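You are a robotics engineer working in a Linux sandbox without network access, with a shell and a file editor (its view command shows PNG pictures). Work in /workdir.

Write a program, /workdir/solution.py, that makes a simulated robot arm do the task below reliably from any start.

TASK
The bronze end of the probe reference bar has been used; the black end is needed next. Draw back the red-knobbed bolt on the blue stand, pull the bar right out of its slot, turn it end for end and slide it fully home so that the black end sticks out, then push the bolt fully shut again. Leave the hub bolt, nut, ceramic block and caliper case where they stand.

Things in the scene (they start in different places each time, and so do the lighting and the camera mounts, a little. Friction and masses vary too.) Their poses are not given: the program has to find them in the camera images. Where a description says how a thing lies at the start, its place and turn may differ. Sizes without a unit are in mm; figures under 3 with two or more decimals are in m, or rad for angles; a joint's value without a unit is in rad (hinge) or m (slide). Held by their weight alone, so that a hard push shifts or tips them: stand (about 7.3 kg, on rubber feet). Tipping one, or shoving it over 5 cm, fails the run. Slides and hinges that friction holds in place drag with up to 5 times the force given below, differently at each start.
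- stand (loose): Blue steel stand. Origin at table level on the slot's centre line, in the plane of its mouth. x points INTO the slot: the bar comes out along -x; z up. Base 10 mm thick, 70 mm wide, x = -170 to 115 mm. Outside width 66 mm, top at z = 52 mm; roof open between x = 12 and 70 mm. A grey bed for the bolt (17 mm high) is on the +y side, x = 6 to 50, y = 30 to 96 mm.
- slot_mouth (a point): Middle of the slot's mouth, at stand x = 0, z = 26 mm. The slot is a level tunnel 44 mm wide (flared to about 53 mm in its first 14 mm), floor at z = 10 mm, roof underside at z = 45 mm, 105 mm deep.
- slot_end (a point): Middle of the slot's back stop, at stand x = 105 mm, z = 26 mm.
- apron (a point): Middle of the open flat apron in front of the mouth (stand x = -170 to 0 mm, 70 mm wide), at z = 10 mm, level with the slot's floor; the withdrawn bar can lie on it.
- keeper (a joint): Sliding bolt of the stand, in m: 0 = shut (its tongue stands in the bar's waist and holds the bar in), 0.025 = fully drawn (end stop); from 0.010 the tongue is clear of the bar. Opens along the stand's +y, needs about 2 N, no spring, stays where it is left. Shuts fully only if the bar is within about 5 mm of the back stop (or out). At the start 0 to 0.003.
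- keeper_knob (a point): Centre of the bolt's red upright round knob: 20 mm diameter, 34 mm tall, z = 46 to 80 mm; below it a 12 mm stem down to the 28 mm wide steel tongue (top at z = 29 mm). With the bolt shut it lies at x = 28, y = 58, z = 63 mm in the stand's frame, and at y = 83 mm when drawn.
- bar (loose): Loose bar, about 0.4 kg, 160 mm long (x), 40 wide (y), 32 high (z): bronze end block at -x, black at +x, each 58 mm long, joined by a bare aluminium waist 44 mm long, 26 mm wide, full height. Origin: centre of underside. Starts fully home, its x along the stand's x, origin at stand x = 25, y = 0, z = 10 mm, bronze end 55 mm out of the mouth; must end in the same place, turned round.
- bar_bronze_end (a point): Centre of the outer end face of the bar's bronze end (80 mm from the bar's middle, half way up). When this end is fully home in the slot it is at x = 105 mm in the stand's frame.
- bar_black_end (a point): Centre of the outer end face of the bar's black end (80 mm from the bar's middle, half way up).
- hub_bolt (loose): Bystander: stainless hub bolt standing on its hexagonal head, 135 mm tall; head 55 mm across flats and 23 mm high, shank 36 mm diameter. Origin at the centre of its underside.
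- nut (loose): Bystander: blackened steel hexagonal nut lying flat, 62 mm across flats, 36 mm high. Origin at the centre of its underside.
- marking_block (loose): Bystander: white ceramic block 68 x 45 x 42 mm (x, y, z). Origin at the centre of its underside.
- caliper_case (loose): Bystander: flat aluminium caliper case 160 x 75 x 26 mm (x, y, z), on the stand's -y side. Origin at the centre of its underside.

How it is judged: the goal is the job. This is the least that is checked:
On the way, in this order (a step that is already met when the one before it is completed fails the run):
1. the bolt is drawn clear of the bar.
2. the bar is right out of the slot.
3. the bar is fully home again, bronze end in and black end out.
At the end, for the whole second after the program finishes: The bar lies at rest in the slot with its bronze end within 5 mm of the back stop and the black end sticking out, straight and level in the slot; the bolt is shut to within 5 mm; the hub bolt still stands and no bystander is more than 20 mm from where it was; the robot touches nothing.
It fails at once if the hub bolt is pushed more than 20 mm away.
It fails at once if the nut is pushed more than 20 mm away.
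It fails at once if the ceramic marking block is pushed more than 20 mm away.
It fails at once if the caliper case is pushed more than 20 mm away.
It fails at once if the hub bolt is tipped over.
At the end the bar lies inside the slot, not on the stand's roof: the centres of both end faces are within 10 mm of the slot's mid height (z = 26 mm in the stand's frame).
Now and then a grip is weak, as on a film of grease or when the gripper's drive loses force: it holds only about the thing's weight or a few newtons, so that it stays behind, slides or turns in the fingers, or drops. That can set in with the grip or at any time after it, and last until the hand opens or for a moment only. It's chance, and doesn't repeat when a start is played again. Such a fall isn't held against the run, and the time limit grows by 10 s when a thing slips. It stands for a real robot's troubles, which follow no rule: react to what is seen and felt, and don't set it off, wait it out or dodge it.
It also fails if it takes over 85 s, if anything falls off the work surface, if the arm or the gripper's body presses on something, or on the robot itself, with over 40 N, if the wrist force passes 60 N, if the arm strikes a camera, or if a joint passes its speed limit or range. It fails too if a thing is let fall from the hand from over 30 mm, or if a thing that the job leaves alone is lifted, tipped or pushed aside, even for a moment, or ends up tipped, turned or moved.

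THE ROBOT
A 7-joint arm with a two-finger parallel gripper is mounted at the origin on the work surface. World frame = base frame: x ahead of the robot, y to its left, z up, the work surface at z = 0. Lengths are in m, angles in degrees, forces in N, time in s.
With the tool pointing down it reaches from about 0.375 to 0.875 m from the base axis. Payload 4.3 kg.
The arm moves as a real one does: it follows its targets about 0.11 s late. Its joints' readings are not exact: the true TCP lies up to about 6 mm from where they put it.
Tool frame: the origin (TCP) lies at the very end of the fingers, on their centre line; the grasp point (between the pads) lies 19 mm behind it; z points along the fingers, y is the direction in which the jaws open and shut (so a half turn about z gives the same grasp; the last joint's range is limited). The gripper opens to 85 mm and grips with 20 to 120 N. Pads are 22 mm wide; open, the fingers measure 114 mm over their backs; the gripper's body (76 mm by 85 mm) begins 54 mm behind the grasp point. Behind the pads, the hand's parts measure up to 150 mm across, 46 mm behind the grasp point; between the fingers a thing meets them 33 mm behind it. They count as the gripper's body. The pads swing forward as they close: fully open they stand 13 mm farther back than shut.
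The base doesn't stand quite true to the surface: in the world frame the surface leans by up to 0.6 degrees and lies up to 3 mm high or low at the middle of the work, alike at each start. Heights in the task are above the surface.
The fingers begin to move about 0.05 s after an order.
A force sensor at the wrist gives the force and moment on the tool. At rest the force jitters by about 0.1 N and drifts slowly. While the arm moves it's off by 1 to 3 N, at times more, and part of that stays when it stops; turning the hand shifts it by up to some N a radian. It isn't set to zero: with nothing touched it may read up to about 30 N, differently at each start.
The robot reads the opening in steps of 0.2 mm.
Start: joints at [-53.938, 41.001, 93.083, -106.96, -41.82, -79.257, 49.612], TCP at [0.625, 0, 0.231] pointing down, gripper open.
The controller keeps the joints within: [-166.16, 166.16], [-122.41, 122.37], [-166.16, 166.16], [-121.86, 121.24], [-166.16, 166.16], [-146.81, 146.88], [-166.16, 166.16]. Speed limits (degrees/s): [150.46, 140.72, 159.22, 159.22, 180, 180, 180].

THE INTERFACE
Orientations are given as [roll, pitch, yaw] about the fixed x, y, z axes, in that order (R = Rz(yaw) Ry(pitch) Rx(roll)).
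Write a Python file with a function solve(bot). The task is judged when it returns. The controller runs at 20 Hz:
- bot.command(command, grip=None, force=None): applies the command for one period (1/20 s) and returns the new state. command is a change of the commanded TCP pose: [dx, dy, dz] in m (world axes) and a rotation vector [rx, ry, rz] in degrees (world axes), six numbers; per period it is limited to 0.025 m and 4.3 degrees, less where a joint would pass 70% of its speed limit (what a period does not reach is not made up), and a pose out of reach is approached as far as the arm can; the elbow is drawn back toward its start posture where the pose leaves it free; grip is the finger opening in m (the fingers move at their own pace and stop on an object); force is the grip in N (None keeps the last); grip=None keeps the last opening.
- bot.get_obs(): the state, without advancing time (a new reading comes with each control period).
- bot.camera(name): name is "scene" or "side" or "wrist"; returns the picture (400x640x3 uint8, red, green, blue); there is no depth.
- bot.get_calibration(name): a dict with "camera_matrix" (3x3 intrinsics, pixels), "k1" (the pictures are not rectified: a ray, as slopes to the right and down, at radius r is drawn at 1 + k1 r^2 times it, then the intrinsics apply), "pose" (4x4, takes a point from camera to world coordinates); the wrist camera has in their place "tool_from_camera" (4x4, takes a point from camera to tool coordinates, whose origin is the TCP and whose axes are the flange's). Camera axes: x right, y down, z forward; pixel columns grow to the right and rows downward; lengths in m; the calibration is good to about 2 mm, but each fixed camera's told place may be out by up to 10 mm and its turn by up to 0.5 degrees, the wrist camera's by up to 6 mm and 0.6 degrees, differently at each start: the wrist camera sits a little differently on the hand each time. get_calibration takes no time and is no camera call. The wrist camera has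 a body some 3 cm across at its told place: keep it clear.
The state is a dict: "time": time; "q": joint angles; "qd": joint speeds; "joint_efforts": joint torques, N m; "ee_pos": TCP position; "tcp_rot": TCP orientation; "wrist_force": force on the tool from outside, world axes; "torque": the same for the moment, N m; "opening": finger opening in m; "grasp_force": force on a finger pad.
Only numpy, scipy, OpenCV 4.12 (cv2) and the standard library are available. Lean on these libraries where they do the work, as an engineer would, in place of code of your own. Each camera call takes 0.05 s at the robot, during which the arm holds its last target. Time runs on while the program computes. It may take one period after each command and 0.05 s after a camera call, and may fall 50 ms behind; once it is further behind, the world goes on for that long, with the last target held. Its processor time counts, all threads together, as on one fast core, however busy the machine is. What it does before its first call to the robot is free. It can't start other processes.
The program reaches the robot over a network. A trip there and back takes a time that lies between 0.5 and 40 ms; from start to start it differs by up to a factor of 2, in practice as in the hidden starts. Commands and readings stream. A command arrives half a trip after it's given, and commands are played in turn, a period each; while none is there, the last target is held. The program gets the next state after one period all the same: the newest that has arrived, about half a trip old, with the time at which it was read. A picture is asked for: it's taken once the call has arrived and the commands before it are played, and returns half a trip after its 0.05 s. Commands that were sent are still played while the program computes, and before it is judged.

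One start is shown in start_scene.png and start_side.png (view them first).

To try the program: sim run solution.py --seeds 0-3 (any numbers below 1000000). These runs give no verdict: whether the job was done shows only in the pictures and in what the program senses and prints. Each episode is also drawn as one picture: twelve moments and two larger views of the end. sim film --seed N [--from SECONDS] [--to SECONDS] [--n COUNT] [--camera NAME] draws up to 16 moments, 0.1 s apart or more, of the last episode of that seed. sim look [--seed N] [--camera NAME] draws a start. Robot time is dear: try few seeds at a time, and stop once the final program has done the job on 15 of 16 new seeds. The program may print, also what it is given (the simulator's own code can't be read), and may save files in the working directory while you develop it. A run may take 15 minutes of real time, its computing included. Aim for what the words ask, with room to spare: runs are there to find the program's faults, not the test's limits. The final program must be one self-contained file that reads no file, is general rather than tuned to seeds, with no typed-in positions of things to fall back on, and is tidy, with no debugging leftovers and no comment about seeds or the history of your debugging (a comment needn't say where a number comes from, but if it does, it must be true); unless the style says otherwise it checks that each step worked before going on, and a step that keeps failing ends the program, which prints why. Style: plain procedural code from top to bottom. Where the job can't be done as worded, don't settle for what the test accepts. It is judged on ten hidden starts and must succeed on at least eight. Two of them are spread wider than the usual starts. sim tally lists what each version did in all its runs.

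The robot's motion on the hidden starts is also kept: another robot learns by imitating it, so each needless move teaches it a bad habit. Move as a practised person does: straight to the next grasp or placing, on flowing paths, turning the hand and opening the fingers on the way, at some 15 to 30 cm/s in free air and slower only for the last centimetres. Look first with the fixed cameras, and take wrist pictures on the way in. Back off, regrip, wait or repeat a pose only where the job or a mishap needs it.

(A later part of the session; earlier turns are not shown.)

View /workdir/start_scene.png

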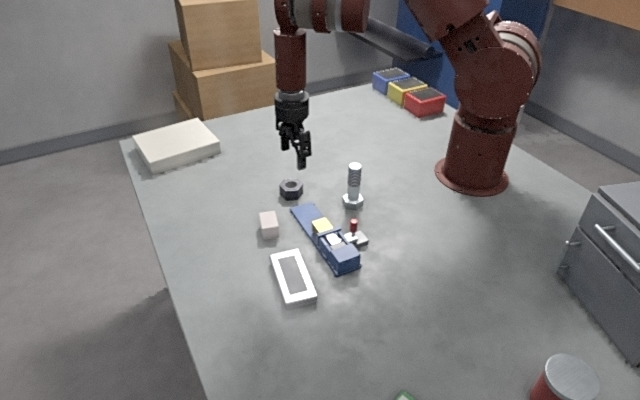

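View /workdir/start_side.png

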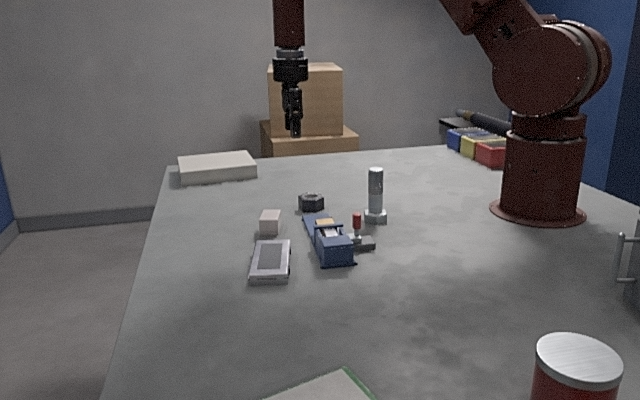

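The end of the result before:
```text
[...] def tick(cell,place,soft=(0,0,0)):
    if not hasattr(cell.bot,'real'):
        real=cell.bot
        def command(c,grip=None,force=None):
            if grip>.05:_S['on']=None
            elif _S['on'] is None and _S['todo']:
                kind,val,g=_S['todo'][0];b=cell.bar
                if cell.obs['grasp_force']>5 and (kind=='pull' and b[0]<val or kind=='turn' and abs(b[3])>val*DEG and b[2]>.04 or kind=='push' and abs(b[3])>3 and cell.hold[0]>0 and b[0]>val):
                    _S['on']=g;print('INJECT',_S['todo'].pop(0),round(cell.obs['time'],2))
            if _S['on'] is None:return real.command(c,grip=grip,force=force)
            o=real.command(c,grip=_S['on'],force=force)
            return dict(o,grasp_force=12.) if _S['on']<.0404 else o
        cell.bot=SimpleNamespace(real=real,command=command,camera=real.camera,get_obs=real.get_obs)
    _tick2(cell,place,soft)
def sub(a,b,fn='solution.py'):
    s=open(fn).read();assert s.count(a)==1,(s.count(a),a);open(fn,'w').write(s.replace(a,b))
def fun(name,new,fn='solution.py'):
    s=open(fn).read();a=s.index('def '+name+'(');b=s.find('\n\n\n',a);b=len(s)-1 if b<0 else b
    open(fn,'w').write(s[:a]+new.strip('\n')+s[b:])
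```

```bash
cd /workdir; cat pr.py; python3 pr.py 17 2.0 5.5; echo; python3 - <<'E'
import pickle
L,P=pickle.load(open('logs/18.pkl','rb'));print(L[-1]['time'])
E
```

```text
import pickle,sys,numpy as np
np.set_printoptions(precision=1,suppress=True,linewidth=200)
L,P=pickle.load(open(f'logs/{sys.argv[1]}.pkl','rb'))
for o in L:
    if float(sys.argv[2])<o['time']<float(sys.argv[3]):
        y=o['stand'][3]+o['bar'][3];t=o['tq']
        print(f"{o['time']:.2f}",o['place']*[1e3,1e3,1e3,57.3],o['hand']*[1e3,1e3,1e3,57.3],o['felt'],np.array([t[0]*np.cos(y)+t[1]*np.sin(y),-t[0]*np.sin(y)+t[1]*np.cos(y),t[2]])*100,o['give']*1e3,f"{o['opening']*1e3:.1f} {o['grasp_force']:.0f}")
2.02 [28.  66.9 61.   0. ] [28.3 66.5 61.4 -0.1] [0.  0.6 0.5] [ 2.4 -0.8 -1.3] [0. 0. 0.] 59.9 0
2.07 [28.  67.8 61.   0. ] [29.  66.6 61.5 -0. ] [-0.1 -0.2  0.3] [ 1.1 -1.7 -1.4] [0. 0. 0.] 59.9 0
2.12 [28.  69.4 61.   0. ] [29.5 66.5 61.9 -0. ] [0.2 0.1 0.4] [ 0.3 -0.6 -0.2] [0. 0. 0.] 59.9 0
2.17 [28.  71.8 61.   0. ] [29.8 66.6 62.3 -0. ] [0.1 0.1 0.8] [-1.  -1.  -2.2] [0. 0. 0.] 59.9 0
2.22 [28.  74.9 61.   0. ] [29.7 67.2 62.4 -0.1] [ 0.2 -0.1  0.5] [-0.8 -0.4 -0. ] [0. 0. 0.] 59.9 0
2.27 [28.  78.6 61.   0. ] [29.4 68.8 62.2 -0.1] [ 0.1 -0.9  0.6] [-1.9 -0.9 -1.5] [0. 0. 0.] 59.9 0
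2.32 [28.  82.5 61.   0. ] [29.  72.1 61.9 -0.1] [ 0.2 -0.6  0.4] [-1.3  1.5 -1.9] [0. 0. 0.] 59.9 0
2.37 [28.  86.5 61.   0. ] [28.7 76.6 61.4 -0. ] [0.1 0.4 0.8] [-0.8  0.4 -2.1] [0. 0. 0.] 59.9 0
2.42 [28.  90.2 61.   0. ] [28.5 81.6 60.9  0.1] [-0.6 -8.5  4.9] [-185.3   11.9   -0.2] [0. 0. 0.] 59.9 5
2.47 [28.  93.4 61.   0. ] [28.9 86.2 60.6  0.2] [-5.7 -9.1  9.1] [-192.9   95.5  -15. ] [0. 0. 0.] 59.9 5
2.52 [28.  95.8 61.   0. ] [29.8 90.8 60.1  0.2] [-5.6 -9.2  9.5] [-193.8   98.9  -15. ] [-0.1  0.   0.2] 59.9 5
2.57 [28.  97.5 61.   0. ] [30.4 95.1 59.4  0.3] [-1.9 -8.4 10.1] [-188.9   38.2   -6.5] [-0.1  0.   0.4] 59.9 5
2.62 [28.  98.5 61.   0. ] [29.5 97.4 59.6  0.2] [ 9.5 -7.9 -1.3] [-155.  -161.6   26.7] [-0.1  0.   0.5] 59.9 4
2.67 [28.  98.9 61.   0. ] [26.7 97.4 60.7 -0.2] [ 2.9 -2.4 -2.2] [-54.5 -53.9   8.4] [0.  0.  0.5] 59.9 2
2.72 [28. 99. 61.  0.] [22.9 96.3 62.6 -0.4] [-0.3  0.6 -0.3] [ 1.7  3.  -2.2] [0.  0.  0.5] 59.9 0
2.77 [28. 99. 61.  0.] [21.2 95.5 64.3 -0.3] [-0.4  0.2  0.2] [-0.2  7.2 -2.2] [0.  0.  0.5] 59.9 0
2.82 [28. 99. 61.  0.] [22.6 96.1 65.  -0. ] [-0.9  0.5  0.1] [-0.2  1.4 -1.9] [0.  0.  0.5] 59.9 0
2.92 [27.8 99.  61.   0. ] [ 29.3 103.3  62.9   0.9] [-4.1 -8.   8.3] [-185.3   88.4  -14.1] [0.  0.  0.5] 59.9 4
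2.98 [26.8 99.  61.   0. ] [ 30.7 105.1  61.3   1. ] [ -8.4 -25.4  27.2] [-541.8  152.   -15.7] [0.  0.  0.4] 60.2 13
3.02 [ 30.7 105.1  61.3   1. ] [ 30.9 105.7  60.3   1. ] [ -3.1 -37.2  35.6] [-789.6   61.5    5.9] [-0.1 -0.6  0.6] 60.2 19
3.08 [ 30.7 105.1  61.3   1. ] [ 31.6 105.4  60.    1.2] [-10.5 -30.5  24. ] [-624.5  195.3  -21.6] [-0.1 -1.4  1.4] 60.2 15
3.12 [ 30.7 105.1  61.3   1. ] [ 31.7 105.8  59.6   1.4] [-15.9 -40.4  38.6] [-859.7  302.5  -35.1] [-0.3 -2.1  1.9] 60.2 21
3.17 [ 30.7 105.1  61.3   1. ] [ 31.  105.5  59.9   1.5] [  4.4 -33.6  23.6] [-685.1  -82.5   24.9] [-0.6 -3.   2.8] 60.2 17
3.23 [ 30.7 105.1  61.3   1. ] [ 30.9 105.1  60.8   1.4] [  8.7 -25.6 -10.9] [-427.1 -174.    35.2] [-0.6 -3.8  3.3] 60.2 13

14.0667
```

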